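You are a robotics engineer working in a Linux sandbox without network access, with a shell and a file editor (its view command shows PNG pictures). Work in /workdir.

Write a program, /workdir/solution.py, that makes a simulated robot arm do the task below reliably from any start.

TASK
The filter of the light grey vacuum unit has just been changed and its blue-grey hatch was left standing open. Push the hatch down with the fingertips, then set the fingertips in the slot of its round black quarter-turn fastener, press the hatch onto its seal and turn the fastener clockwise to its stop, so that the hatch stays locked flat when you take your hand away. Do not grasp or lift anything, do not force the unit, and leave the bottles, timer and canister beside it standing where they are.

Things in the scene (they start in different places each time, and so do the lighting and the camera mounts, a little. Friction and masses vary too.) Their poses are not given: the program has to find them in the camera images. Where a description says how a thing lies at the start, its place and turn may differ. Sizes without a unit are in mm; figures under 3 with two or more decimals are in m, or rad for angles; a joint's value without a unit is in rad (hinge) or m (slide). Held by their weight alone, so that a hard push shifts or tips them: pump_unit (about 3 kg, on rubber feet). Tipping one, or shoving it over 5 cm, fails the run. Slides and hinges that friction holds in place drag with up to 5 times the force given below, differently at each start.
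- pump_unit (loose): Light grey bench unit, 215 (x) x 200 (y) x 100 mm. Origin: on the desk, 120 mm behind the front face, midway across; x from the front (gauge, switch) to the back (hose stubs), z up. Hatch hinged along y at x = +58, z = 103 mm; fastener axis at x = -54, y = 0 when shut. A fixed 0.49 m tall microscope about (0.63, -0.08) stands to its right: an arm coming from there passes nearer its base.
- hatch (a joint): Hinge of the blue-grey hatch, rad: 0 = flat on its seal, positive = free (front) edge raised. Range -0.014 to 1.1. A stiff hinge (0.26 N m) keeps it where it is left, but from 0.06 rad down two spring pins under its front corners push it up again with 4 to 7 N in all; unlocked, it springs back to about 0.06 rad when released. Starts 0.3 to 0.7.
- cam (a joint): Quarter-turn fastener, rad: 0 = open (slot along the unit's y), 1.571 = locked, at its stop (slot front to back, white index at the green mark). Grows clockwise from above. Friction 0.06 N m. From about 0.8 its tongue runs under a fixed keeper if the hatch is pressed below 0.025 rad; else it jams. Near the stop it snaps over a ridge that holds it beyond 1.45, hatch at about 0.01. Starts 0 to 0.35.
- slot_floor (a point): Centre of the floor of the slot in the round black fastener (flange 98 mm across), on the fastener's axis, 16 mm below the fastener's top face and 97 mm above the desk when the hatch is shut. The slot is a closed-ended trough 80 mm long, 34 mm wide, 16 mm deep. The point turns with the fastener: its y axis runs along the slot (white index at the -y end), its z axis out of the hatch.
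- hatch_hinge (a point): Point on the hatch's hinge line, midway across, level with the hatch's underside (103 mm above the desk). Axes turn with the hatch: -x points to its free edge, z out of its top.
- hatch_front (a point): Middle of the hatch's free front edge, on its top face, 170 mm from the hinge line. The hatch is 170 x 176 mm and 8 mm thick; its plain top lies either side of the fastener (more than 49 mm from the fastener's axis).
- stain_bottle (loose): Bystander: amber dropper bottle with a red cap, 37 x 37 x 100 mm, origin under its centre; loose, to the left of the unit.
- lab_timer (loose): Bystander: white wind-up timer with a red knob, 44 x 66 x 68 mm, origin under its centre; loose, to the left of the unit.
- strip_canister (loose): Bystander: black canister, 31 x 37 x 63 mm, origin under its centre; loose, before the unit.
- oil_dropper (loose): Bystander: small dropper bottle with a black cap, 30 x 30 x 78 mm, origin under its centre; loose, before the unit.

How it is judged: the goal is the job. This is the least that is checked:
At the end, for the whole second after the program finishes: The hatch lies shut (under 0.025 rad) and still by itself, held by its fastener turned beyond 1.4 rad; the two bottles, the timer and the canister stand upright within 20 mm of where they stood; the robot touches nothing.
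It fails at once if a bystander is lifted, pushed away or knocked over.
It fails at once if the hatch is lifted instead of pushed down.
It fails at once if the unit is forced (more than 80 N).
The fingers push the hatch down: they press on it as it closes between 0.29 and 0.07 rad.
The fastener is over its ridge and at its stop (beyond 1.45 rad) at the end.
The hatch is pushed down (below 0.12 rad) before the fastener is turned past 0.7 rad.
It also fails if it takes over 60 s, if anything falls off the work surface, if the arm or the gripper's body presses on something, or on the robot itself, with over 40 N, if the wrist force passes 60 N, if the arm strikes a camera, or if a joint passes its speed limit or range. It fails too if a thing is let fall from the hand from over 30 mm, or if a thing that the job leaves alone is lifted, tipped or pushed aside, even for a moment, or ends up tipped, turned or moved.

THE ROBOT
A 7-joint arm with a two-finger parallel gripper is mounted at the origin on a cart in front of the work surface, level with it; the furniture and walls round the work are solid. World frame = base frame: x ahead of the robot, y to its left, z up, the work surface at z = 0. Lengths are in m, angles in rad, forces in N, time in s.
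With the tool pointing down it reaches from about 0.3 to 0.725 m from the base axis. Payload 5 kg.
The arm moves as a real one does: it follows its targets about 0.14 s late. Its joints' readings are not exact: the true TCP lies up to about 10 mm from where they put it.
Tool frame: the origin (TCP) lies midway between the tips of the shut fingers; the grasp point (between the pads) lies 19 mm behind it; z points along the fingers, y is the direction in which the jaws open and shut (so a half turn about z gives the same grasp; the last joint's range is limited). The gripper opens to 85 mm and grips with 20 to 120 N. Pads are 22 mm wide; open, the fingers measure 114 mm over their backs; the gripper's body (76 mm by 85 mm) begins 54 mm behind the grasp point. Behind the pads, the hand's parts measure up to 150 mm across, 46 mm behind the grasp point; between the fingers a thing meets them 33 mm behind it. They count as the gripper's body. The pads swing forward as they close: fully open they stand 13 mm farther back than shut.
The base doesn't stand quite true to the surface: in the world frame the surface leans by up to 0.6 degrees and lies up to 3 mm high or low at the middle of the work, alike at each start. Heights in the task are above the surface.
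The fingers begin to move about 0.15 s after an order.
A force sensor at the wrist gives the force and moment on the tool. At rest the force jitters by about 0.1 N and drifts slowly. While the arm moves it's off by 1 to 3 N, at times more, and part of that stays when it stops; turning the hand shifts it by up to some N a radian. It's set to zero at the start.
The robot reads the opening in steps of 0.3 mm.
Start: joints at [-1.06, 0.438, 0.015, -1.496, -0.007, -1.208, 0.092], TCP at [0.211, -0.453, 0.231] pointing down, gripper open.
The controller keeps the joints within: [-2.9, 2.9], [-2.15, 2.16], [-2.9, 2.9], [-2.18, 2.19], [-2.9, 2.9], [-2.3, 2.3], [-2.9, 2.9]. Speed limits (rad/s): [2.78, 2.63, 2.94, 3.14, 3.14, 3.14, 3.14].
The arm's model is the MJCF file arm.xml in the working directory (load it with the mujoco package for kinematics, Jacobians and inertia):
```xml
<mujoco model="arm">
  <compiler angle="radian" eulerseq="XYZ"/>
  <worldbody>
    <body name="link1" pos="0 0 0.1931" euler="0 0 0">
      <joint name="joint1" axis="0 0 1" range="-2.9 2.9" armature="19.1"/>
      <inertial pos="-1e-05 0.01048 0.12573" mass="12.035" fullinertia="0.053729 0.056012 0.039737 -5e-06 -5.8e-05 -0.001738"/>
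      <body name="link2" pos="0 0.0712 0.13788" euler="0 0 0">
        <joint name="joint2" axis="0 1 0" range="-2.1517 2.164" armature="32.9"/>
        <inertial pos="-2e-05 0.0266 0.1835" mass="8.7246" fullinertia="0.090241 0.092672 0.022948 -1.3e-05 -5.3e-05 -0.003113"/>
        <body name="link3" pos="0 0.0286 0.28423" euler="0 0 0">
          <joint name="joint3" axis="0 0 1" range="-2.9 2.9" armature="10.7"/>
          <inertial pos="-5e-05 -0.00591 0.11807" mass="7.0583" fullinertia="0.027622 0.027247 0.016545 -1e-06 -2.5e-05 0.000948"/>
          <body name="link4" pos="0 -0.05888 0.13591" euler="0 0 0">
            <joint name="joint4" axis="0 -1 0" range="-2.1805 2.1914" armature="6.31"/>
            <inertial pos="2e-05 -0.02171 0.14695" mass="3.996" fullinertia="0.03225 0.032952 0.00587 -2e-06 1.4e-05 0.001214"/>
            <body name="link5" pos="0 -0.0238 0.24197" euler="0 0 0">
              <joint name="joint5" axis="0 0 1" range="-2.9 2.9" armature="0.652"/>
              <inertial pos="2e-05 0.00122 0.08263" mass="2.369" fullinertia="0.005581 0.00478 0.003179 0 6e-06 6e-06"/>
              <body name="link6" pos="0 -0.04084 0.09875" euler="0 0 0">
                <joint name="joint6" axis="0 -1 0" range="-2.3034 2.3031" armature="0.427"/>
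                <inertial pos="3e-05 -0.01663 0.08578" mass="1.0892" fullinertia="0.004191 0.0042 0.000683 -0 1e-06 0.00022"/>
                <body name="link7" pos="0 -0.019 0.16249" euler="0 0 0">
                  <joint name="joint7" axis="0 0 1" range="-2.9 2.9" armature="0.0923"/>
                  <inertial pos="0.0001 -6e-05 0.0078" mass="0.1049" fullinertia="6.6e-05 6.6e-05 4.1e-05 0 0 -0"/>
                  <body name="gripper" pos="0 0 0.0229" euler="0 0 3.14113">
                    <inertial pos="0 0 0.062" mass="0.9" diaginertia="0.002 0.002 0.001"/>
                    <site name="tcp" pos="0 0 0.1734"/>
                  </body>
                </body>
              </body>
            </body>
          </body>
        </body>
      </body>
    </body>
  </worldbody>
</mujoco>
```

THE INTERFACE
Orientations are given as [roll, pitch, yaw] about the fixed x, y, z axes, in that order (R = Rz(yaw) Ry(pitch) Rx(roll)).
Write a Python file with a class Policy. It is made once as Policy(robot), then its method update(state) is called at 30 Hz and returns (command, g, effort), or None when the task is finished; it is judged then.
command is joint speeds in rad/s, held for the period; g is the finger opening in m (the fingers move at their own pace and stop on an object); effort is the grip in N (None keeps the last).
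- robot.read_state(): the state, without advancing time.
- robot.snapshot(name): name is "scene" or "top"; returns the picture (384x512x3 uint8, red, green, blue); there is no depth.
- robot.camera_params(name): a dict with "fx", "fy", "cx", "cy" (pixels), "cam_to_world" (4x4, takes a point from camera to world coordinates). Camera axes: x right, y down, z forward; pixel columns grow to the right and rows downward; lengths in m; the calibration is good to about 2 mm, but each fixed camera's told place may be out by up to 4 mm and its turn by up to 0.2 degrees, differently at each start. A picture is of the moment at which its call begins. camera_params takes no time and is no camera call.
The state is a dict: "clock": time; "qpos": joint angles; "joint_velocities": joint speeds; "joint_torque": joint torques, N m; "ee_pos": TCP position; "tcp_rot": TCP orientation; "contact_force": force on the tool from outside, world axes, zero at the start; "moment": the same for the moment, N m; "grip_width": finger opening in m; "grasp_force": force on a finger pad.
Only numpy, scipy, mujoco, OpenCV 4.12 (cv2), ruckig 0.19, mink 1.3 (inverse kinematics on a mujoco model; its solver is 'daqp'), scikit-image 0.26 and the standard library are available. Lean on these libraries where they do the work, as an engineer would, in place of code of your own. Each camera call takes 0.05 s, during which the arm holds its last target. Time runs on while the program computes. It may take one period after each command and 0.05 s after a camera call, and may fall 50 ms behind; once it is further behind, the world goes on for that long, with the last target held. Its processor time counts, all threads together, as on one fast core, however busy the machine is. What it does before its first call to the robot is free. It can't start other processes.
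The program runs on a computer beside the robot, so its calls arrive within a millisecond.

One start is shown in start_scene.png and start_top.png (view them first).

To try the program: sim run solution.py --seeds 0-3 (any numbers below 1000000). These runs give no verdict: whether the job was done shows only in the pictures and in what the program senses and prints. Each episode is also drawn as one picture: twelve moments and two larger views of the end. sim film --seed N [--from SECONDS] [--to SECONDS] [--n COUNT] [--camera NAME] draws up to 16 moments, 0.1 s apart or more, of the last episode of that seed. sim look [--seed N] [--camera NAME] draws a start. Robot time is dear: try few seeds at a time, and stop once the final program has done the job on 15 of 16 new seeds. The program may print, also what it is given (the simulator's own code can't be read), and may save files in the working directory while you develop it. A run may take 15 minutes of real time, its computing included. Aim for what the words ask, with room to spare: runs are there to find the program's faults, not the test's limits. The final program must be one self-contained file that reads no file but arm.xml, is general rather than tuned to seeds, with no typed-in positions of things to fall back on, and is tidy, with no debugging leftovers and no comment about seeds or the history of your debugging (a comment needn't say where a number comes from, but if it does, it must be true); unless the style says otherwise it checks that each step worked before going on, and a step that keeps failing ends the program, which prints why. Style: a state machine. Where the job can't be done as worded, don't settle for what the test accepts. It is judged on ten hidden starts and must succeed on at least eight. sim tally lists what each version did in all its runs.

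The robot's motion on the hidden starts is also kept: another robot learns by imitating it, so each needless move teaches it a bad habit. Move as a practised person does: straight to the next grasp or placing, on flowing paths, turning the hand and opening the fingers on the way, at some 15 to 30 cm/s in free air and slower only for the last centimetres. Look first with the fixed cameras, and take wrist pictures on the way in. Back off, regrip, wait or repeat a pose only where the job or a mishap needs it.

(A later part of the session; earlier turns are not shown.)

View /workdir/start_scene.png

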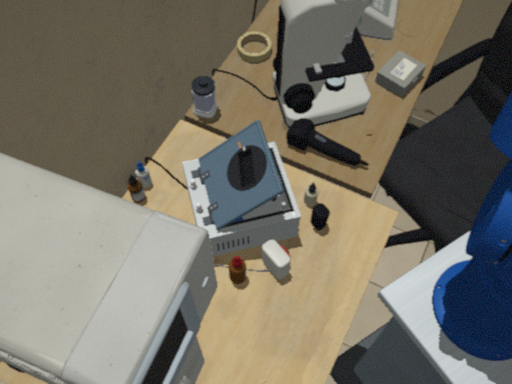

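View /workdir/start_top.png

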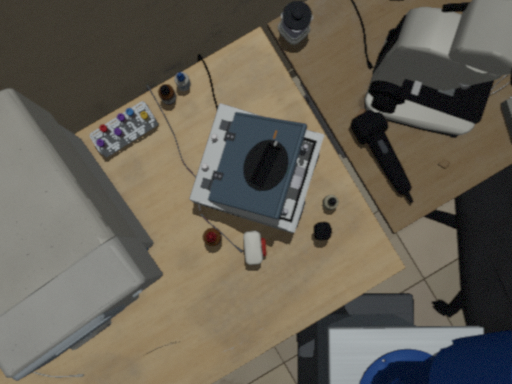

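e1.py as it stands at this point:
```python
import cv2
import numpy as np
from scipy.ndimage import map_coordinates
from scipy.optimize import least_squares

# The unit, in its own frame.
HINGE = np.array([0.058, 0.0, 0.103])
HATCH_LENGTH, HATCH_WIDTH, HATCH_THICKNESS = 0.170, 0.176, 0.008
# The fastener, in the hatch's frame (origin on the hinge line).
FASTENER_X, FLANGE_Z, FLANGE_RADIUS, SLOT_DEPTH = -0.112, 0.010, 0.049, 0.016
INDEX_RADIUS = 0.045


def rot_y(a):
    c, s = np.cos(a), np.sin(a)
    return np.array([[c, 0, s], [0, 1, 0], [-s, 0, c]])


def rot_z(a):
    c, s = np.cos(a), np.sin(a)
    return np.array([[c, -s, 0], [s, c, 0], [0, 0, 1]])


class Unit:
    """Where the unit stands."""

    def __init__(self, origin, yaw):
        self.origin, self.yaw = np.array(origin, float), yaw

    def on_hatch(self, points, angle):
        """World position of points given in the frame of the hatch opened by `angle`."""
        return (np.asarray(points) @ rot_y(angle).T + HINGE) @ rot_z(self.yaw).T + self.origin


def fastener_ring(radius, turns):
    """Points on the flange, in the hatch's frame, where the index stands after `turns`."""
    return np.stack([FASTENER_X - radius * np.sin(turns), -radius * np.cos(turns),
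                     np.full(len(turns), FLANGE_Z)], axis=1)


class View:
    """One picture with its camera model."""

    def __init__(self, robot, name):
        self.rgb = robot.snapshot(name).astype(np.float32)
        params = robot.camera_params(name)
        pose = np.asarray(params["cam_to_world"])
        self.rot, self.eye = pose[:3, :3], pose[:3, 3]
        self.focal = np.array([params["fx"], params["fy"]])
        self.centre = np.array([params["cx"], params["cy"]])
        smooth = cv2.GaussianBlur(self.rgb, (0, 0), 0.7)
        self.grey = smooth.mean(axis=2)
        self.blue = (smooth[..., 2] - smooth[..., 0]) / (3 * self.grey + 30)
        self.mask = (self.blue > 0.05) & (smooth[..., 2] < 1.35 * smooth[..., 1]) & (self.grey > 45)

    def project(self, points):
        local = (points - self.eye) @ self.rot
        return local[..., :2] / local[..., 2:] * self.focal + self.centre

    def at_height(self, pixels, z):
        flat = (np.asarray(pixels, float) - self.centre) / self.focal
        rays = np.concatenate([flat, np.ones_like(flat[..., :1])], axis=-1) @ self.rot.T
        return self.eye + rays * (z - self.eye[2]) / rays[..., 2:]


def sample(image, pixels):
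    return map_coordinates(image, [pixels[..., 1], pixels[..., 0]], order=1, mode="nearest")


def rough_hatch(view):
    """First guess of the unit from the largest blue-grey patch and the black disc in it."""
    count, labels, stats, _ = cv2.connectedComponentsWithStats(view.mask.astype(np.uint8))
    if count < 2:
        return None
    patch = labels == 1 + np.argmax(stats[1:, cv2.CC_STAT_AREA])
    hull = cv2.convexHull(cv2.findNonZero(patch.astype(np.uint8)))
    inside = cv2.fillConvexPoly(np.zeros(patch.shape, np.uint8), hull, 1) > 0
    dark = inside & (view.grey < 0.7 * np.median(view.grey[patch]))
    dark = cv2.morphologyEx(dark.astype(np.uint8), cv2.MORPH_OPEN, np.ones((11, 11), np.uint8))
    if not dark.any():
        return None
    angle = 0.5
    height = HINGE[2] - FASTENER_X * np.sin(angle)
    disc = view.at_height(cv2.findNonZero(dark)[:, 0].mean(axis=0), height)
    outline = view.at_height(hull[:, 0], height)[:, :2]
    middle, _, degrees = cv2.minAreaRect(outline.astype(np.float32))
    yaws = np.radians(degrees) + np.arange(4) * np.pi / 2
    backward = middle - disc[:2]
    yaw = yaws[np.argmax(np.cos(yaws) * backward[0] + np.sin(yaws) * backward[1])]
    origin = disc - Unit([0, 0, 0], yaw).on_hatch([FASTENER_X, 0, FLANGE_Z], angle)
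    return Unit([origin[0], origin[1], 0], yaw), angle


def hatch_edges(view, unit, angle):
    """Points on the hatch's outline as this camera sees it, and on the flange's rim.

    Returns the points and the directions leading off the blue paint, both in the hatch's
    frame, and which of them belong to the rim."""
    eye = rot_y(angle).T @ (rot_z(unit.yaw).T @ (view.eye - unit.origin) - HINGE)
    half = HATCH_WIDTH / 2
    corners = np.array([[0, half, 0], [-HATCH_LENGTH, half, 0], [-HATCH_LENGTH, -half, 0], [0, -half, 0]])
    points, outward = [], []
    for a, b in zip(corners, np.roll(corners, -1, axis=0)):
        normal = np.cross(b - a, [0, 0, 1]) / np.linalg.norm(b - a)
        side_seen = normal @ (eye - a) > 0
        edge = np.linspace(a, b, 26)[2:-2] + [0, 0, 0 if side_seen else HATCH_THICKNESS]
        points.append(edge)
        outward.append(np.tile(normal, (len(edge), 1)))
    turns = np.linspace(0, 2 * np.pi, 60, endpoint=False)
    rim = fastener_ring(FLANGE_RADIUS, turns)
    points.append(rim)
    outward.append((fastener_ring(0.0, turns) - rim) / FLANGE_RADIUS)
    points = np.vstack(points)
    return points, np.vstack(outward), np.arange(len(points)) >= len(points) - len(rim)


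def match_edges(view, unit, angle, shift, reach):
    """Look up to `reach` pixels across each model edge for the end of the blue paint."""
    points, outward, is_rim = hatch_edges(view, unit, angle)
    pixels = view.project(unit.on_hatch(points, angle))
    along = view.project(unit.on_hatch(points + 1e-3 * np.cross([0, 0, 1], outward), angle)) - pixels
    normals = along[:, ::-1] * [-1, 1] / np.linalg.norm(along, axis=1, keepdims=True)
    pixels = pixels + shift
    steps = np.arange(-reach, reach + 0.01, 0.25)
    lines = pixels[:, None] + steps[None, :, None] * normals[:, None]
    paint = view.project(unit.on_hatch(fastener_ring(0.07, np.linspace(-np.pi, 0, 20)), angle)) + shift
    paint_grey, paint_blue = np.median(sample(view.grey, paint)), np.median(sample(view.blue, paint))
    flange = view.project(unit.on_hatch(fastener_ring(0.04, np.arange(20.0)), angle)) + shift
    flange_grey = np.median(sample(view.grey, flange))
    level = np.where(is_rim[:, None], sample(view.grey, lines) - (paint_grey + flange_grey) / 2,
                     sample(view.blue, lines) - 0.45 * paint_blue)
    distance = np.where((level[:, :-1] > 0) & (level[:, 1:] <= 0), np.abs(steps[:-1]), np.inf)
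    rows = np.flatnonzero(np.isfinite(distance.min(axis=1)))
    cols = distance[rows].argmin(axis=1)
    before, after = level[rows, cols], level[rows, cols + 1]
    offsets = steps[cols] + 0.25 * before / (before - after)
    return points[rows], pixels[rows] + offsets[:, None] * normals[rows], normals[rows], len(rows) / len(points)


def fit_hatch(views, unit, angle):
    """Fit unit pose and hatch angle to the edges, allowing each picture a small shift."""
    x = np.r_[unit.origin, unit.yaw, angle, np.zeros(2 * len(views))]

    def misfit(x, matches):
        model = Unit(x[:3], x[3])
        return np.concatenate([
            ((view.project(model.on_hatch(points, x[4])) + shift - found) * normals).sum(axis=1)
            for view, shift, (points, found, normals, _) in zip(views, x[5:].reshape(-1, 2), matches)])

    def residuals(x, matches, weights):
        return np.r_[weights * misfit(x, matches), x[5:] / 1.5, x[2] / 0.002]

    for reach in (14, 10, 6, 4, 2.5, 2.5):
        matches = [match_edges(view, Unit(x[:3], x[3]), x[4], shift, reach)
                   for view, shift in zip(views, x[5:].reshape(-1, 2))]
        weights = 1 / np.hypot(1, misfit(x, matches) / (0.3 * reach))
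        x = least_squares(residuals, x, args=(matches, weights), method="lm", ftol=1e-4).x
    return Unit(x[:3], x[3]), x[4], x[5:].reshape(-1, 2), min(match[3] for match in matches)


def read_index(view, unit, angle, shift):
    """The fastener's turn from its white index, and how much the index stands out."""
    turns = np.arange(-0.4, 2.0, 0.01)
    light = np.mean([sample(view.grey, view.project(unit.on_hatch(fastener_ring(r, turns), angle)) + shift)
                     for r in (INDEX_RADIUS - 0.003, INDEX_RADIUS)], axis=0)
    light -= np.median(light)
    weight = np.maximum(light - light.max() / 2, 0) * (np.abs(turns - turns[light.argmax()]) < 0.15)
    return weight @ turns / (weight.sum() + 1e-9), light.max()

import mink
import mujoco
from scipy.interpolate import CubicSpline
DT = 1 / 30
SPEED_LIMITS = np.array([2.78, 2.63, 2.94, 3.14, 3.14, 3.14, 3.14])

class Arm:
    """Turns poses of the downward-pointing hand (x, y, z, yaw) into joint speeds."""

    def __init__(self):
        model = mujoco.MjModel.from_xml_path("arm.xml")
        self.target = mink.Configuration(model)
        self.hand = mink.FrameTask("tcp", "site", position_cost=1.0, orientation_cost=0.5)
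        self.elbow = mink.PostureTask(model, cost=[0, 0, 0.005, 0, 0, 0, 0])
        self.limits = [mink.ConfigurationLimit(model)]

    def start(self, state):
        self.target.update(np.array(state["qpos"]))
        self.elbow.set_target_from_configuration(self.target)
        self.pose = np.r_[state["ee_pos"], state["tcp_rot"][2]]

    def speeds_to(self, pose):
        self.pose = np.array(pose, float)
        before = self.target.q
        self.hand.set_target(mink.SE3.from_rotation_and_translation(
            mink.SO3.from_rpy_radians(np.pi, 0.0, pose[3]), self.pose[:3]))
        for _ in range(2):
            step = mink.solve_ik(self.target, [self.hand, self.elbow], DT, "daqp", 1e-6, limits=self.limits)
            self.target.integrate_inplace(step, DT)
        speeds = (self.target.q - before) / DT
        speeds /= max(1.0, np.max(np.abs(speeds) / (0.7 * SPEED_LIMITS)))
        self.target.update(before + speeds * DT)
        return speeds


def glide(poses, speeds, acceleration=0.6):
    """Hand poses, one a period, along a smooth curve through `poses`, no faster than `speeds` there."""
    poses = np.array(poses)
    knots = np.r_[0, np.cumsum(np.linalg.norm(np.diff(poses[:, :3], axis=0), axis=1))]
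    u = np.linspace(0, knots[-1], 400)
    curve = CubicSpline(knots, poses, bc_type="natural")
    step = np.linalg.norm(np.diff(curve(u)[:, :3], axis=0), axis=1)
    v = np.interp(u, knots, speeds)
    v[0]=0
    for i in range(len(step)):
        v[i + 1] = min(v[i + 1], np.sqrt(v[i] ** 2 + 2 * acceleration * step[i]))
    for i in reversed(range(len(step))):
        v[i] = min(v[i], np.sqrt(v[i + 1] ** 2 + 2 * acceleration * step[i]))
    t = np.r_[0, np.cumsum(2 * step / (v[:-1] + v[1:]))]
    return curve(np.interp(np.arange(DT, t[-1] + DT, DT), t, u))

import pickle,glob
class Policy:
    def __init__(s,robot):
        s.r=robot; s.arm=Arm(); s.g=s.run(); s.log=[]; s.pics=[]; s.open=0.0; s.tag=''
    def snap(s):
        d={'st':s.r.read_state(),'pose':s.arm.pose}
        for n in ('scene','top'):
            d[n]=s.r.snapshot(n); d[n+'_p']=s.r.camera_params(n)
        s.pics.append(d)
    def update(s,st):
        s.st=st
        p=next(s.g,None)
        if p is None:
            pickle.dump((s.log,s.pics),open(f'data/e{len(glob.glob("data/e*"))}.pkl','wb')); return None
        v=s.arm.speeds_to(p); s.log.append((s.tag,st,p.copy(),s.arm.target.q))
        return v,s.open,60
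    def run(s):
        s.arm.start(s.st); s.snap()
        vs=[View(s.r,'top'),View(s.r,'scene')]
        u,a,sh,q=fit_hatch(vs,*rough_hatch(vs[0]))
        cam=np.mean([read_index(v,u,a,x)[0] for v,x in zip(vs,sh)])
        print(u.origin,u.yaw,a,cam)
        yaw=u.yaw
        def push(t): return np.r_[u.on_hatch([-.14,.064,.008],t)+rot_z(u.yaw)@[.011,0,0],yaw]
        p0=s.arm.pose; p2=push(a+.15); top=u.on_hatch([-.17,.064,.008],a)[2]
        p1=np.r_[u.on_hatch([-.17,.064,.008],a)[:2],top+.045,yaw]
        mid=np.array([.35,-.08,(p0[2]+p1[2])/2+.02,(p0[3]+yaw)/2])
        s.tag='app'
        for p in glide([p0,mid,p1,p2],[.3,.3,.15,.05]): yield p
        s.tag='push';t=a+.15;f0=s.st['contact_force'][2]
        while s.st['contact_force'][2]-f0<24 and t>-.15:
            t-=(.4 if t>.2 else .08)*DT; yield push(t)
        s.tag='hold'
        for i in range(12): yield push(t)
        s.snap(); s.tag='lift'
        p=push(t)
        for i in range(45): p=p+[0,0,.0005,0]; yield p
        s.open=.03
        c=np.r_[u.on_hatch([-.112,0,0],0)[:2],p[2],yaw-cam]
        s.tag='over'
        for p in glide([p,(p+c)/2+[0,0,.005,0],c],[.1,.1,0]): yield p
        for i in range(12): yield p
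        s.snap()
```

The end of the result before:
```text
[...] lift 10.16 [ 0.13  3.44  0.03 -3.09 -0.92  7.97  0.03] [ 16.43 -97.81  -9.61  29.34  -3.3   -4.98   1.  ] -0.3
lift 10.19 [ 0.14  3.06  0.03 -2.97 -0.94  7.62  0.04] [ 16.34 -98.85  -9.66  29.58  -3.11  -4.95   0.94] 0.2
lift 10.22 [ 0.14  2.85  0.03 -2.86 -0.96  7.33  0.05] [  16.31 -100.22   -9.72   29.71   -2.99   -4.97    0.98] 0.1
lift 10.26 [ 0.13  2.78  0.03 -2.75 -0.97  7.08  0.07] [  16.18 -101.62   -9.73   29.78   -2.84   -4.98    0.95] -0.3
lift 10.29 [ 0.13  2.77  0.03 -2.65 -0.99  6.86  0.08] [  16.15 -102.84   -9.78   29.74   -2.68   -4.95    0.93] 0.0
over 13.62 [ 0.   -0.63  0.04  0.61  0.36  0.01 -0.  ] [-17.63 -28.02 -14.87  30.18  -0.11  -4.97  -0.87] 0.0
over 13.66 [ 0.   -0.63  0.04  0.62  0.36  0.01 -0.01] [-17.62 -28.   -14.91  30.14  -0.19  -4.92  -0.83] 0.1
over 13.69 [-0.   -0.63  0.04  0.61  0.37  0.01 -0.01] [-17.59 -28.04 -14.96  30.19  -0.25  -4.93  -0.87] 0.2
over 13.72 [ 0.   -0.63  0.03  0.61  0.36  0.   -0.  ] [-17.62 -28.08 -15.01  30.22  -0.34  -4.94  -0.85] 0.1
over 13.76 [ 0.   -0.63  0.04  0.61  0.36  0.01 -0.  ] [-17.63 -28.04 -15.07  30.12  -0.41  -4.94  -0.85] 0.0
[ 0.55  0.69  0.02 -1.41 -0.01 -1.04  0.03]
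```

```bash
cd /workdir; python - <<'E'
s=open('mot.py').read()
s=s[:s.index('def glide')]+'''def glide(poses, speeds, acceleration=0.7):
    """Hand poses, one a period, on a smooth curve through `poses`.

    `speeds` gives the speed at the start, the top speed on each leg, and the speed at the end."""
    poses = np.array(poses)
    knots = np.r_[0, np.cumsum(np.linalg.norm(np.diff(poses[:, :3], axis=0), axis=1))]
    curve = CubicSpline(knots, poses, bc_type="natural")
    u = np.interp(np.linspace(0, len(knots) - 1, 40 * len(knots)), np.arange(len(knots)), knots)
    step = np.linalg.norm(np.diff(curve(u)[:, :3], axis=0), axis=1)
    v = np.r_[speeds[0], np.array(speeds[1:-1])[np.searchsorted(knots, u[1:-1]) - 1], speeds[-1]]
    for i in range(len(step)):
        v[i + 1] = min(v[i + 1], np.sqrt(v[i] ** 2 + 2 * acceleration * step[i]))
    for i in reversed(range(len(step))):
        v[i] = min(v[i], np.sqrt(v[i + 1] ** 2 + 2 * acceleration * step[i]))
    t = np.r_[0, np.cumsum(2 * step / (v[:-1] + v[1:]))]
    return curve(np.interp(np.arange(DT, t[-1] + DT, DT), t, u))
'''
open('mot.py','w').write(s)
E
cat > e2.txt <<'E'

import pickle,glob
class Policy:
    def __init__(s,robot):
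        s.r=robot; s.arm=Arm(); s.g=s.run(); s.log=[]; s.pics=[]; s.open=0.0; s.tag=''
    def snap(s):
        d={'st':s.r.read_state(),'pose':s.arm.pose}
        for n in ('scene','top'):
            d[n+'_st']=s.r.read_state();d[n]=s.r.snapshot(n); d[n+'_p']=s.r.camera_params(n)
        s.pics.append(d)
    def update(s,st):
        s.st=st
        p=next(s.g,None)
        if p is None:
            fn=f'data/e{len(glob.glob("data/e*"))}.pkl';print(fn)
            pickle.dump((s.log,s.pics),open(fn,'wb')); return None
        v=s.arm.speeds_to(p); s.log.append((s.tag,st,p.copy(),s.arm.target.q))
        return v,s.open,60
    def run(s):
        s.arm.start(s.st); s.snap()
        vs=[View(s.r,'top'),View(s.r,'scene')]
        u,a,sh,q=fit_hatch(vs,*rough_hatch(vs[0]))
        cam=np.mean([read_index(v,u,a,x)[0] for v,x in zip(vs,sh)])
        print(u.origin,u.yaw,a,cam)
        yaw=u.yaw
        def push(t): return np.r_[u.on_hatch([-.145,.064,.008],t)+rot_z(u.yaw)@[.011,0,0],yaw]
        p0=s.arm.pose; e=u.on_hatch([-.17,.064,.008],a)
        p1=np.r_[e[:2],e[2]+.05,yaw]
        mid=np.array([.35,-.08,max(p0[2],p1[2])+.02,(p0[3]+yaw)/2])
        s.tag='app'
        for p in glide([p0,mid,p1,push(a+.12)],[0,.3,.3,.15,.07]): yield p
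        s.snap()
        s.tag='push';fz=[];ts=np.linspace(a+.12,.2,4)
        for p in glide([push(t) for t in [*ts,-.1]],[.0,.08,.08,.08,.03,0]):
            fz.append(s.st['contact_force'][2])
            if s.st['ee_pos'][2]<push(.18)[2] and fz[-1]>max(fz[-6:-2])+2.8: break
            yield p
        dz=s.st['ee_pos'][2]-push(.055)[2]; print('dz',dz)
        s.snap(); s.tag='hop'
        p=s.arm.pose
        c=np.r_[u.on_hatch([-.112,0,0],0)[:2],u.origin[2]+dz+.097-.0015,yaw-cam]
        up=np.array([0,0,1.,0]); h=c[2]+.037
        A=p.copy();A[2]=h-.004;B=c.copy();B[2]=h-.002;M=(A+B)/2;M[2]=h+.008
        for i,p in enumerate(glide([p,A+(B-A)*.08,M,B],[0,.12,.15,.12,.03])):
            if i==6:s.open=.04
            yield p
        s.tag='in';f0=s.st['contact_force'][2]
        for p in glide([p,c],[.03,.03,0]):
            if s.st['contact_force'][2]-f0>3 and s.st['ee_pos'][2]>c[2]+.015: print('MISS');s.snap();return
            if s.st['contact_force'][2]-f0>22: break
            yield p
        p=s.arm.pose
        for i in range(6): yield p
        s.snap()
        s.tag='turn';m0=s.st['moment'][2];t=0;c=p.copy()
        while t+cam<2.0 and abs(s.st['moment'][2]-m0)<.9 and np.linalg.norm(s.st['contact_force'][:2])<30:
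            t+=DT*(.8 if t+cam<1.3 else .3); p=c-[0,0,0,t]; yield p
        s.tag='hold'
        for i in range(8): yield p
        s.tag='back'
        for i in range(12): p=p+[0,0,0,.02]; yield p
        s.tag='out'
        for p in glide([p,p+up*.04,p+up*.1+np.r_[rot_z(yaw)[:2,0]*-.1,0,0]],[0,.1,.25,0]): yield p
        for i in range(5): yield p
        s.snap()
E
cat vis.py mot.py e2.txt > e2.py; sim run e2.py --seeds 1
cat > pl.py <<'E'
import pickle,sys,numpy as np,cv2
np.set_printoptions(suppress=True,linewidth=200,precision=2)
log,pics=pickle.load(open(sys.argv[1],'rb'))
for i,(t,st,p,q) in enumerate(log):
    if t=='app' and i%15 or i%2: continue
    print(t,'%.2f'%st['clock'],(p[:3]*1000).round(1),(st['ee_pos']-p[:3])*1000,'%.2f %.2f'%(p[3],st['tcp_rot'][2]),st['contact_force'].round(1),st['moment'],'%.1f'%(st['grip_width']*1000))
ims=[]
for n in ('scene','top'):
  r=[]
  for d in pics[1:]:
    c=d[n+'_p'];T=c['cam_to_world'];l=(d['st']['ee_pos']-T[:3,3])@T[:3,:3];px=l[:2]/l[2]*c['fx']+[c['cx'],c['cy']]
    o=np.maximum((px-80).astype(int),0)
    im=cv2.resize((255*(d[n][o[1]:o[1]+160,o[0]:o[0]+160,::-1]/255.)**.6).astype('u1'),None,fx=3,fy=3,interpolation=cv2.INTER_CUBIC)
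    cv2.circle(im,tuple(((px-o+.5)*3).astype(int)),2,(0,0,255),-1);r.append(im)
  ims.append(np.hstack(r))
cv2.imwrite('z.png',np.vstack(ims))
E
python pl.py data/e1.pkl
```

View /workdir/z.png

```text
seed 1: ran (14.67 s)
  peaks (forces smoothed over 0.04 s; joint_speed as a share of its limit): {'wrist_N': 25.75, 'joint_speed': 0.32}
  printed:
    [ 0.37226956  0.35811666 -0.00072887] 1.303625735318143 0.6511379223339626 0.08402376435065162
    dz -0.004785531012485814
    data/e1.pkl
seed 1 drawn, picture: /workdir/pics/film_10_1.png
1 run
app 0.00 [ 211.8 -451.4  230.9] [-0.89 -1.48 -0.15] -1.13 -1.13 [0. 0. 0.] [ 0.   -0.01  0.  ] 85.4
app 1.20 [ 322.8 -236.2  256. ] [-17.68 -45.67  -4.63] -0.46 -0.60 [ 0.6  0.6 -0.7] [-0.   -0.01  0.01] 0.0
app 2.20 [332.7  55.  306.3] [ 11.97 -47.86  -6.73] 0.58 0.41 [ 1.7  3.4 -1.5] [0.   0.   0.04] 0.0
app 3.20 [292.4 311.2 255.5] [ -5.1  -24.18  22.77] 1.31 1.29 [ 0.4  3.4 -1.5] [0.05 0.02 0.04] 0.0
push 3.67 [302.7 346.3 208.7] [-3.77 -7.65 13.57] 1.30 1.31 [-1.2  3.2 -0.9] [ 0.02 -0.01  0.04] 0.0
push 3.83 [302.1 344.3 206.6] [-0.83  0.88  1.49] 1.30 1.30 [-0.7  3.  -0.9] [ 0.01 -0.    0.03] 0.0
push 3.90 [301.2 340.8 202.8] [1.06 5.35 4.93] 1.30 1.30 [-1.3  2.8  0.3] [0.   0.01 0.03] 0.0
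push 3.97 [300.2 337.3 198.9] [ 3.28 10.5   8.37] 1.30 1.30 [-0.4  3.4 -0.1] [ 0.04 -0.01  0.04] 0.0
push 4.03 [299.3 333.9 194.9] [ 3.35 12.67  9.35] 1.30 1.30 [-0.5  3.9 -0. ] [ 0.05 -0.01  0.04] 0.0
push 4.10 [298.4 330.6 190.8] [ 1.68 11.62  8.97] 1.30 1.31 [-1.2  3.  -0.3] [0.01 0.03 0.04] 0.0
push 4.17 [297.5 327.5 186.5] [0.64 9.85 9.02] 1.30 1.31 [-1.2  2.7 -0.1] [-0.02  0.03  0.03] 0.0
push 4.23 [296.7 324.5 182.1] [0.78 8.75 9.87] 1.30 1.31 [-0.5  2.2 -0.4] [-0.01  0.01  0.04] 0.0
push 4.30 [296.  321.8 177.6] [ 1.41  8.16 10.89] 1.30 1.30 [-0.2  2.9  0.2] [-0.    0.01  0.04] 0.0
push 4.37 [295.3 319.2 173. ] [ 1.86  7.61 11.54] 1.30 1.30 [-0.2  2.4  1.7] [0.03 0.01 0.03] 0.0
push 4.43 [294.6 316.8 168.3] [ 1.91  7.   12.03] 1.30 1.30 [-3.6  2.8  5.7] [0.02 0.57 0.01] -0.0
push 4.50 [294.  314.6 163.5] [ 1.83  6.49 12.66] 1.30 1.30 [-3.5  2.7  5.9] [-0.12  0.57  0.02] -0.0
push 4.57 [293.4 312.5 158.6] [ 1.81  6.2  13.54] 1.30 1.30 [-2.8  1.9  5.7] [-0.21  0.52  0.02] -0.0
push 4.63 [292.9 310.5 153.7] [ 2.11  6.03 14.76] 1.30 1.30 [-3.1  2.6  5.1] [-0.07  0.68  0.01] -0.0
push 4.70 [292.4 308.8 148.7] [ 2.29  5.98 16.06] 1.30 1.30 [-3.3  1.2  4.9] [-0.2   0.61  0.03] -0.0
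push 4.77 [292.  307.2 143.6] [ 2.37  5.65 16.76] 1.30 1.30 [-3.   0.9  5.6] [-0.35  0.5   0.03] -0.0
push 4.83 [291.7 306.1 139.2] [ 2.28  4.9  16.19] 1.30 1.30 [-2.6  0.6  5.7] [-0.47  0.38  0.02] -0.0
push 4.90 [291.5 305.6 137. ] [ 1.97  3.61 13.18] 1.30 1.30 [-2.2  0.   5.4] [-0.57  0.27  0.03] -0.0
push 4.97 [291.4 305.2 135.1] [ 1.55  2.34 10.46] 1.30 1.30 [-1.5 -1.2  5.1] [-0.63  0.11  0.03] -0.0
push 5.03 [291.3 304.8 133.1] [1.33 1.68 8.9 ] 1.30 1.30 [-1.3 -0.8  5.2] [-0.68  0.08  0.03] -0.0
push 5.10 [291.2 304.5 131.2] [1.34 1.66 8.04] 1.30 1.30 [-1.7 -0.2  4.9] [-0.67  0.18  0.04] -0.0
push 5.17 [291.1 304.2 129.2] [1.33 1.74 7.36] 1.30 1.30 [-1.6 -0.8  5.2] [-0.67  0.15  0.04] -0.0
push 5.23 [291.1 303.9 127.2] [1.19 1.64 6.69] 1.30 1.30 [-0.5 -0.   4.6] [-0.72  0.    0.04] -0.0
push 5.30 [291.  303.6 125.2] [1.01 1.45 6.13] 1.30 1.30 [-0.2 -1.2  4.8] [-0.72 -0.13  0.03] -0.0
push 5.37 [290.9 303.4 123.2] [0.87 1.25 5.75] 1.30 1.30 [ 0.2 -0.9  4.5] [-0.71 -0.18  0.04] -0.0
push 5.43 [290.9 303.2 121.3] [0.76 1.1  5.53] 1.30 1.30 [ 0.4 -1.1  4.2] [-0.74 -0.19  0.04] -0.0
push 5.50 [290.8 303.  119.3] [0.66 0.98 5.41] 1.30 1.30 [ 0.1 -1.3  4.5] [-0.74 -0.17  0.06] -0.0
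push 5.57 [290.8 302.8 117.3] [0.58 0.88 5.33] 1.30 1.30 [ 0.9 -0.9  4.9] [-0.76 -0.15  0.04] -0.0
push 5.63 [290.7 302.6 115.3] [0.5  0.81 5.27] 1.30 1.30 [ 0.2 -0.9  4.5] [-0.79 -0.14  0.04] -0.0
push 5.70 [290.7 302.5 113.3] [0.43 0.75 5.23] 1.30 1.30 [-0.3 -1.3  4. ] [-0.78 -0.11  0.03] -0.0
push 5.77 [290.7 302.4 111.3] [0.36 0.7  5.18] 1.30 1.30 [-0.4 -1.2  4.3] [-0.81 -0.08  0.04] -0.0
push 5.83 [290.6 302.2 109.3] [0.31 0.66 5.15] 1.30 1.30 [-0.3 -1.4  4.3] [-0.82 -0.06  0.04] -0.0
hop 6.00 [291.  302.3 110.8] [-0.24  0.11 -0.62] 1.30 1.30 [-1.5 -2.  10. ] [-0.89  0.04  0.04] -0.0
hop 6.07 [292.3 302.3 115.3] [-1.54 -0.06 -5.59] 1.30 1.30 [-1.  -0.6  9.8] [-0.69  0.06  0.04] -0.0
hop 6.13 [295.3 302.5 122.1] [ -4.45  -0.32 -12.42] 1.30 1.30 [-2.8  1.4  9.8] [-0.34  0.45  0.03] -0.0
hop 6.20 [301.6 302.8 128.6] [-10.53  -1.42 -18.56] 1.29 1.30 [-1.   4.7  0.4] [0.2  0.01 0.04] 0.0
hop 6.27 [310.5 303.4 132.9] [-19.    -4.11 -19.71] 1.28 1.30 [-2.   2.2 -0.4] [-0.04  0.09  0.05] 0.0
hop 6.33 [320.3 303.9 134.8] [-23.25  -3.51 -14.95] 1.27 1.30 [-1.9  2.4 -1.1] [-0.02  0.05  0.03] 1.5
hop 6.40 [328.7 304.4 134.8] [-22.47  -1.33  -8.04] 1.26 1.29 [-1.   4.   0.1] [0.   0.04 0.03] 11.0
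hop 6.47 [336.6 304.8 133.4] [-19.87   0.35  -0.61] 1.25 1.27 [-0.7  2.8  0.3] [0.02 0.01 0.03] 20.7
hop 6.53 [344.2 305.3 131. ] [-17.68   1.01   4.82] 1.24 1.26 [-0.5  3.   0.9] [-0.   -0.    0.04] 30.8
hop 6.60 [351.4 305.7 128. ] [-16.69   0.61   7.54] 1.23 1.25 [-0.8  2.8 -0. ] [-0.01  0.    0.04] 39.3
hop 6.67 [356.4 305.9 125.7] [-14.37   0.01   7.27] 1.22 1.24 [-1.2  2.   0.9] [-0.    0.02  0.03] 40.0
hop 6.73 [358. 306. 125.] [-9.2  -0.14  4.42] 1.22 1.23 [-0.7  1.5  0.9] [-0.   -0.02  0.03] 40.0
in 6.80 [358. 306. 123.] [-3.9  -0.31  2.89] 1.22 1.22 [-0.6  3.2 -1.4] [-0.   -0.03  0.03] 40.0
in 6.87 [358. 306. 121.] [-1.13 -0.68  2.37] 1.22 1.22 [ 0.4  3.1 -0.3] [ 0.01 -0.03  0.03] 40.0
in 6.93 [358. 306. 119.] [-0.91 -1.29  2.94] 1.22 1.22 [-1.   2.6 -0.5] [-0.02  0.02  0.03] 40.0
in 7.00 [358. 306. 117.] [-1.02 -1.37  4.6 ] 1.22 1.22 [-0.6  2.8  0.1] [0.01 0.   0.03] 40.0
in 7.07 [358. 306. 115.] [-0.24 -0.56  6.3 ] 1.22 1.22 [-0.5  2.2  0.1] [-0.01  0.01  0.04] 40.0
in 7.13 [358. 306. 113.] [1.36 1.12 7.41] 1.22 1.22 [-0.9  3.2  0.6] [0.01 0.01 0.04] 40.0
in 7.20 [358. 306. 111.] [2.01 1.82 7.6 ] 1.22 1.22 [-0.9  3.   0. ] [ 0.01 -0.01  0.03] 40.0
in 7.27 [358. 306. 109.] [1.53 1.37 6.86] 1.22 1.22 [-0.6  2.1 -0. ] [-0.01  0.    0.03] 40.0
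in 7.33 [358. 306. 107.] [0.82 0.68 5.97] 1.22 1.22 [-1.   2.4  0.2] [-0.01  0.02  0.04] 40.0
in 7.40 [358. 306. 105.] [0.58 0.23 5.47] 1.22 1.22 [-0.7  2.2  0.1] [-0.01  0.01  0.03] 40.0
in 7.47 [358. 306. 103.] [0.67 0.11 5.32] 1.22 1.22 [-0.5  2.4  0.6] [0.   0.01 0.03] 40.0
in 7.53 [358. 306. 101.] [0.7  0.18 5.32] 1.22 1.22 [-0.8  2.6 -0.1] [ 0.   -0.    0.04] 40.0
in 7.60 [358. 306.  99.] [0.7  0.21 5.35] 1.22 1.22 [-0.7  2.7  0. ] [0.   0.   0.03] 40.0
in 7.67 [358. 306.  97.] [0.65 0.2  5.34] 1.22 1.22 [-0.7  1.9  0. ] [-0.    0.01  0.04] 40.0
in 7.73 [358. 306.  95.] [0.6  0.19 5.31] 1.22 1.22 [-0.8  2.4  0.7] [0.   0.01 0.04] 40.0
in 7.80 [358. 306.  93.] [0.56 0.19 5.26] 1.22 1.22 [-1.   2.5  0.8] [-0.   -0.    0.04] 40.0
in 7.87 [358. 306.  91.] [0.53 0.2  5.23] 1.22 1.22 [-0.9  2.7  0.1] [ 0.   -0.    0.04] 40.0
in 7.93 [358. 306.  90.] [0.52 0.19 4.2 ] 1.22 1.22 [-0.9  2.5  0.4] [0.02 0.02 0.04] 40.0
in 8.00 [358. 306.  90.] [0.69 0.03 2.4 ] 1.22 1.22 [-2.6  3.8 12.5] [ 0.22  0.48 -0.  ] 40.0
in 8.07 [358. 306.  90.] [0.7  0.06 1.21] 1.22 1.22 [-3.   3.8 12.3] [0.13 0.58 0.01] 40.0
in 8.13 [358. 306.  90.] [0.71 0.08 0.7 ] 1.22 1.22 [-3.   3.1 12.7] [0.09 0.64 0.02] 40.0
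turn 8.30 [358. 306.  90.] [0.72 0.09 0.58] 1.17 1.22 [-3.4  2.7 12.9] [0.01 0.72 0.02] 40.0
turn 8.37 [358. 306.  90.] [0.72 0.06 0.57] 1.11 1.21 [-3.2  1.5 13.2] [-0.2   0.62  0.2 ] 40.0
turn 8.43 [358. 306.  90.] [ 0.71 -0.01  0.55] 1.06 1.17 [-1.2 -0.4 12.7] [-0.63  0.3   0.2 ] 40.0
turn 8.50 [358. 306.  90.] [ 0.8  -0.18  0.55] 1.01 1.13 [-1.9 -1.3 12.2] [-0.75  0.43  0.21] 40.0
turn 8.57 [358. 306.  90.] [ 0.8  -0.33  0.52] 0.95 1.08 [-0.9 -3.1 12.2] [-1.15  0.16  0.22] 40.0
turn 8.63 [358. 306.  90.] [ 0.83 -0.49  0.5 ] 0.90 1.03 [-0.3 -4.9 12.5] [-1.55  0.01  0.23] 40.0
turn 8.70 [358. 306.  90.] [ 0.84 -0.64  0.47] 0.85 0.98 [ 1.1 -6.4 11.7] [-1.8  -0.19  0.22] 40.0
turn 8.77 [358. 306.  90.] [ 0.91 -0.67  0.48] 0.79 0.92 [ 3.4 -5.8 11.5] [-1.67 -0.57  0.23] 40.0
turn 8.83 [358. 306.  90.] [ 0.98 -0.66  0.5 ] 0.74 0.87 [ 5.2 -5.1 10.7] [-1.47 -1.01  0.21] 40.0
turn 8.90 [358. 306.  90.] [ 1.02 -0.63  0.51] 0.69 0.82 [ 6.2 -3.5  9.2] [-1.18 -1.38  0.23] 40.0
turn 8.97 [358. 306.  90.] [ 1.32 -0.29  0.52] 0.63 0.77 [ 6.7 -1.8  9.3] [-0.92 -1.39  0.23] 40.0
turn 9.03 [358. 306.  90.] [ 1.36 -0.35  0.5 ] 0.58 0.71 [ 7.1 -7.5 10.1] [-1.99 -1.45  0.23] 40.0
turn 9.10 [358. 306.  90.] [ 1.36 -0.45  0.5 ] 0.53 0.66 [  5.9 -10.9  11. ] [-2.67 -1.29  0.25] 40.0
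turn 9.17 [358. 306.  90.] [ 1.46 -0.63  0.51] 0.47 0.61 [  3.6 -13.7  11. ] [-3.29 -0.85  0.25] 40.0
turn 9.23 [358. 306.  90.] [ 1.47 -0.8   0.48] 0.42 0.55 [  4.6 -16.7  11.5] [-3.91 -0.92  0.27] 40.0
turn 9.30 [358. 306.  90.] [ 1.35 -1.05  0.37] 0.37 0.50 [  5.8 -14.   11. ] [-3.49 -1.14  0.24] 40.0
turn 9.37 [358. 306.  90.] [ 1.3  -1.19  0.33] 0.31 0.45 [  6.5 -19.7  10.9] [-4.37 -1.32  0.24] 40.0
turn 9.43 [358. 306.  90.] [ 1.19 -1.23  0.28] 0.26 0.39 [  5.3 -16.7  10.8] [-3.97 -1.1   0.26] 40.0
turn 9.50 [358. 306.  90.] [ 1.13 -1.38  0.24] 0.21 0.34 [  5.8 -21.1   9.9] [-4.76 -1.17  0.24] 40.0
turn 9.57 [358. 306.  90.] [ 1.04 -1.41  0.2 ] 0.15 0.29 [  4.1 -18.5  10.7] [-4.35 -0.76  0.26] 40.0
turn 9.63 [358. 306.  90.] [ 0.94 -1.49  0.14] 0.10 0.23 [  3.1 -18.7  10.1] [-4.28 -0.64  0.26] 40.0
turn 9.70 [358. 306.  90.] [ 0.86 -1.59  0.1 ] 0.05 0.18 [  2.9 -21.1  10.5] [-4.73 -0.43  0.27] 40.0
turn 9.77 [358. 306.  90.] [ 0.76 -1.63  0.05] -0.01 0.13 [  1.6 -18.2  10.6] [-4.22 -0.22  0.26] 40.0
turn 9.83 [358. 306.  90.] [ 0.68 -1.77 -0.  ] -0.03 0.07 [  1.  -22.5  10.1] [-4.95 -0.04  0.26] 40.0
turn 9.90 [358. 306.  90.] [ 0.6  -1.8  -0.04] -0.05 0.03 [ -0.6 -19.6   9.7] [-4.39  0.2   0.25] 40.0
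turn 9.97 [358. 306.  90.] [ 0.56 -1.86 -0.06] -0.07 -0.00 [ -1.9 -22.4   9.2] [-4.96  0.44  0.26] 40.0
turn 10.03 [358. 306.  90.] [ 0.56 -1.78 -0.05] -0.09 -0.03 [ -2.4 -18.2   9.1] [-4.11  0.64  0.25] 40.0
turn 10.10 [358. 306.  90.] [ 0.53 -1.82 -0.07] -0.11 -0.05 [ -3.  -20.    9.1] [-4.48  0.81  0.26] 40.0
turn 10.17 [358. 306.  90.] [ 0.51 -1.86 -0.08] -0.13 -0.07 [ -4.4 -21.6   9.5] [-4.82  0.98  0.25] 40.0
turn 10.23 [358. 306.  90.] [ 0.52 -1.77 -0.07] -0.15 -0.09 [ -4.3 -17.3   8.6] [-3.91  1.02  0.25] 40.0
turn 10.30 [358. 306.  90.] [ 0.5  -1.81 -0.07] -0.17 -0.11 [ -4.8 -19.4   8.7] [-4.28  1.24  0.27] 40.0
turn 10.37 [358. 306.  90.] [ 0.47 -1.85 -0.09] -0.19 -0.13 [ -6.5 -20.9   9.1] [-4.6   1.45  0.26] 40.0
turn 10.43 [358. 306.  90.] [ 0.34 -1.99 -0.17] -0.21 -0.15 [ -4.1 -18.8  10.1] [-4.22  0.96  0.25] 40.0
turn 10.50 [358. 306.  90.] [ 0.28 -2.05 -0.21] -0.23 -0.17 [ -4.1 -19.5   9.7] [-4.34  1.03  0.25] 40.0
turn 10.57 [358. 306.  90.] [ 0.25 -2.09 -0.22] -0.25 -0.19 [ -5.7 -20.9   9.3] [-4.65  1.28  0.25] 40.0
turn 10.63 [358. 306.  90.] [ 0.24 -2.09 -0.22] -0.27 -0.21 [ -6.4 -20.9   8.9] [-4.54  1.46  0.26] 40.0
turn 10.70 [358. 306.  90.] [ 0.24 -2.03 -0.21] -0.29 -0.23 [ -6.7 -18.    9.4] [-4.01  1.48  0.25] 40.0
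turn 10.77 [358. 306.  90.] [ 0.22 -2.06 -0.22] -0.31 -0.25 [ -8.2 -19.2   9.5] [-4.29  1.74  0.26] 40.0
turn 10.83 [358. 306.  90.] [ 0.19 -2.1  -0.23] -0.33 -0.27 [ -9.5 -20.3   9.8] [-4.57  1.97  0.27] 40.0
turn 10.90 [358. 306.  90.] [ 0.23 -1.99 -0.21] -0.35 -0.29 [ -7.6 -15.9   8.8] [-3.69  1.73  0.25] 40.0
turn 10.97 [358. 306.  90.] [ 0.19 -2.03 -0.23] -0.37 -0.31 [ -9.2 -17.4   9.6] [-3.92  2.01  0.25] 40.0
turn 11.03 [358. 306.  90.] [ 0.17 -2.06 -0.24] -0.39 -0.33 [-10.8 -19.   10. ] [-4.18  2.25  0.33] 40.0
turn 11.10 [358. 306.  90.] [ 0.14 -1.98 -0.24] -0.41 -0.35 [-13.7 -13.9   8.9] [-3.28  2.74  0.64] 40.0
turn 11.17 [358. 306.  90.] [ 0.08 -1.88 -0.25] -0.43 -0.37 [-18.   -9.1   8.8] [-2.26  3.64  0.82] 40.0
hold 11.23 [358. 306.  90.] [ 0.02 -1.8  -0.26] -0.43 -0.39 [-22.   -4.3   9.5] [-1.43  4.42  1.11] 40.0
hold 11.30 [358. 306.  90.] [ 0.11 -1.67 -0.23] -0.43 -0.41 [-17.8   1.6   6.8] [-0.29  3.64  1.02] 40.0
hold 11.37 [358. 306.  90.] [ 0.06 -1.64 -0.23] -0.43 -0.41 [-20.5   3.6   7.4] [0.09 4.13 1.11] 40.0
hold 11.43 [358. 306.  90.] [ 0.05 -1.63 -0.24] -0.43 -0.42 [-21.9   4.3   7.3] [0.22 4.31 1.14] 40.0
back 11.50 [358. 306.  90.] [ 0.05 -1.62 -0.24] -0.39 -0.42 [-21.6   4.5   7.2] [0.25 4.3  1.22] 40.0
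back 11.57 [358. 306.  90.] [ 0.06 -1.63 -0.24] -0.35 -0.41 [-21.6   3.9   7.2] [0.19 4.3  0.99] 40.0
back 11.63 [358. 306.  90.] [ 0.07 -1.63 -0.23] -0.31 -0.39 [-21.2   3.8   8.1] [0.24 4.22 0.25] 40.0
back 11.70 [358. 306.  90.] [ 0.17 -1.6  -0.2 ] -0.27 -0.36 [-15.1   4.    6.6] [ 0.3   3.11 -0.1 ] 40.0
back 11.77 [358. 306.  90.] [ 0.21 -1.57 -0.19] -0.23 -0.32 [-12.8   5.9   6.8] [ 0.65  2.77 -0.11] 40.0
back 11.83 [358. 306.  90.] [ 0.25 -1.53 -0.18] -0.19 -0.28 [-11.3   7.7   6.5] [ 1.    2.42 -0.11] 40.0
out 11.90 [358.1 306.2  91.5] [ 0.24 -1.65 -1.72] -0.19 -0.24 [-9.6  9.4  6.8] [ 1.27  2.06 -0.12] 40.0
out 11.97 [358.2 306.6  96.2] [ 0.16 -2.09 -6.35] -0.19 -0.21 [-7.2  8.4  6.6] [ 1.27  1.69 -0.1 ] 40.0
out 12.03 [358.3 307.2 102.8] [  0.03  -2.65 -12.94] -0.19 -0.20 [-5.7  7.9  6.8] [ 1.13  1.44 -0.12] 40.0
out 12.10 [358.4 307.6 109.4] [ -0.5   -3.72 -19.21] -0.19 -0.19 [ 1.9  1.5 -1.4] [-0.03 -0.02  0.03] 40.0
out 12.17 [358.5 307.6 116.1] [ -1.99  -5.39 -22.8 ] -0.19 -0.19 [ 0.2  1.4 -1.4] [-0.03  0.04  0.02] 40.0
out 12.23 [358.3 307.2 122.8] [ -1.13  -4.39 -22.61] -0.19 -0.19 [ 0.2  2.  -0.3] [-0.01  0.02  0.02] 40.0
out 12.30 [358.1 306.2 129.3] [  0.87  -1.54 -20.12] -0.19 -0.19 [1.6 1.3 0.5] [-0.   -0.02  0.02] 40.0
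out 12.37 [357.4 303.7 137. ] [  2.28   2.32 -18.56] -0.19 -0.19 [ 0.6  1.  -0.1] [ 0.   -0.    0.03] 40.0
out 12.43 [355.9 298.3 146.5] [  3.56   7.84 -19.79] -0.19 -0.19 [1.1 0.9 0.4] [ 0.01 -0.01  0.01] 40.0
out 12.50 [353.2 288.6 156.6] [  4.59  16.12 -22.13] -0.19 -0.18 [0.3 1.7 1. ] [ 0.02 -0.01  0.02] 40.0
out 12.57 [349.6 275.3 165.7] [  6.38  27.   -22.37] -0.19 -0.18 [0.6 1.8 0.1] [0.03 0.03 0.03] 40.0
out 12.63 [345.6 260.7 172.8] [  9.71  36.74 -19.01] -0.19 -0.18 [1.  2.5 1.2] [ 0.09 -0.03  0.03] 40.0
out 12.70 [341.5 245.9 178.6] [ 11.41  41.36 -15.13] -0.19 -0.18 [0.4 1.9 2.4] [ 0.04 -0.02  0.02] 40.0
out 12.77 [338.  232.9 182.9] [ 11.24  40.33 -11.22] -0.19 -0.18 [-0.2  0.4  1.5] [0.01 0.02 0.03] 40.0
out 12.83 [335.2 222.8 186.1] [10.18 35.57 -7.4 ] -0.19 -0.18 [0.9 1.2 0.6] [-0.03  0.02  0.03] 40.0
out 12.90 [333.2 215.5 188.2] [ 8.82 29.01 -3.88] -0.19 -0.18 [2.4 1.1 0.7] [-0.04  0.03  0.02] 40.0
out 12.97 [332.1 211.4 189.4] [ 7.3  21.68 -0.76] -0.19 -0.18 [0.7 1.  1.2] [-0.06  0.02  0.02] 40.0
out 13.03 [331.6 209.6 190. ] [ 5.63 14.65  1.52] -0.19 -0.18 [0.1 0.8 1.3] [-0.04  0.02  0.03] 40.0
out 13.10 [331.6 209.6 190. ] [3.79 8.29 2.54] -0.19 -0.18 [0.2 1.4 0.5] [-0.05  0.02  0.03] 40.0
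out 13.17 [331.6 209.6 190. ] [2.48 4.38 2.3 ] -0.19 -0.19 [0.5 1.4 0.9] [-0.06  0.02  0.02] 40.0
out 13.23 [331.6 209.6 190. ] [1.72 2.59 1.6 ] -0.19 -0.19 [1.1 1.1 0.2] [-0.03  0.    0.03] 40.0
```

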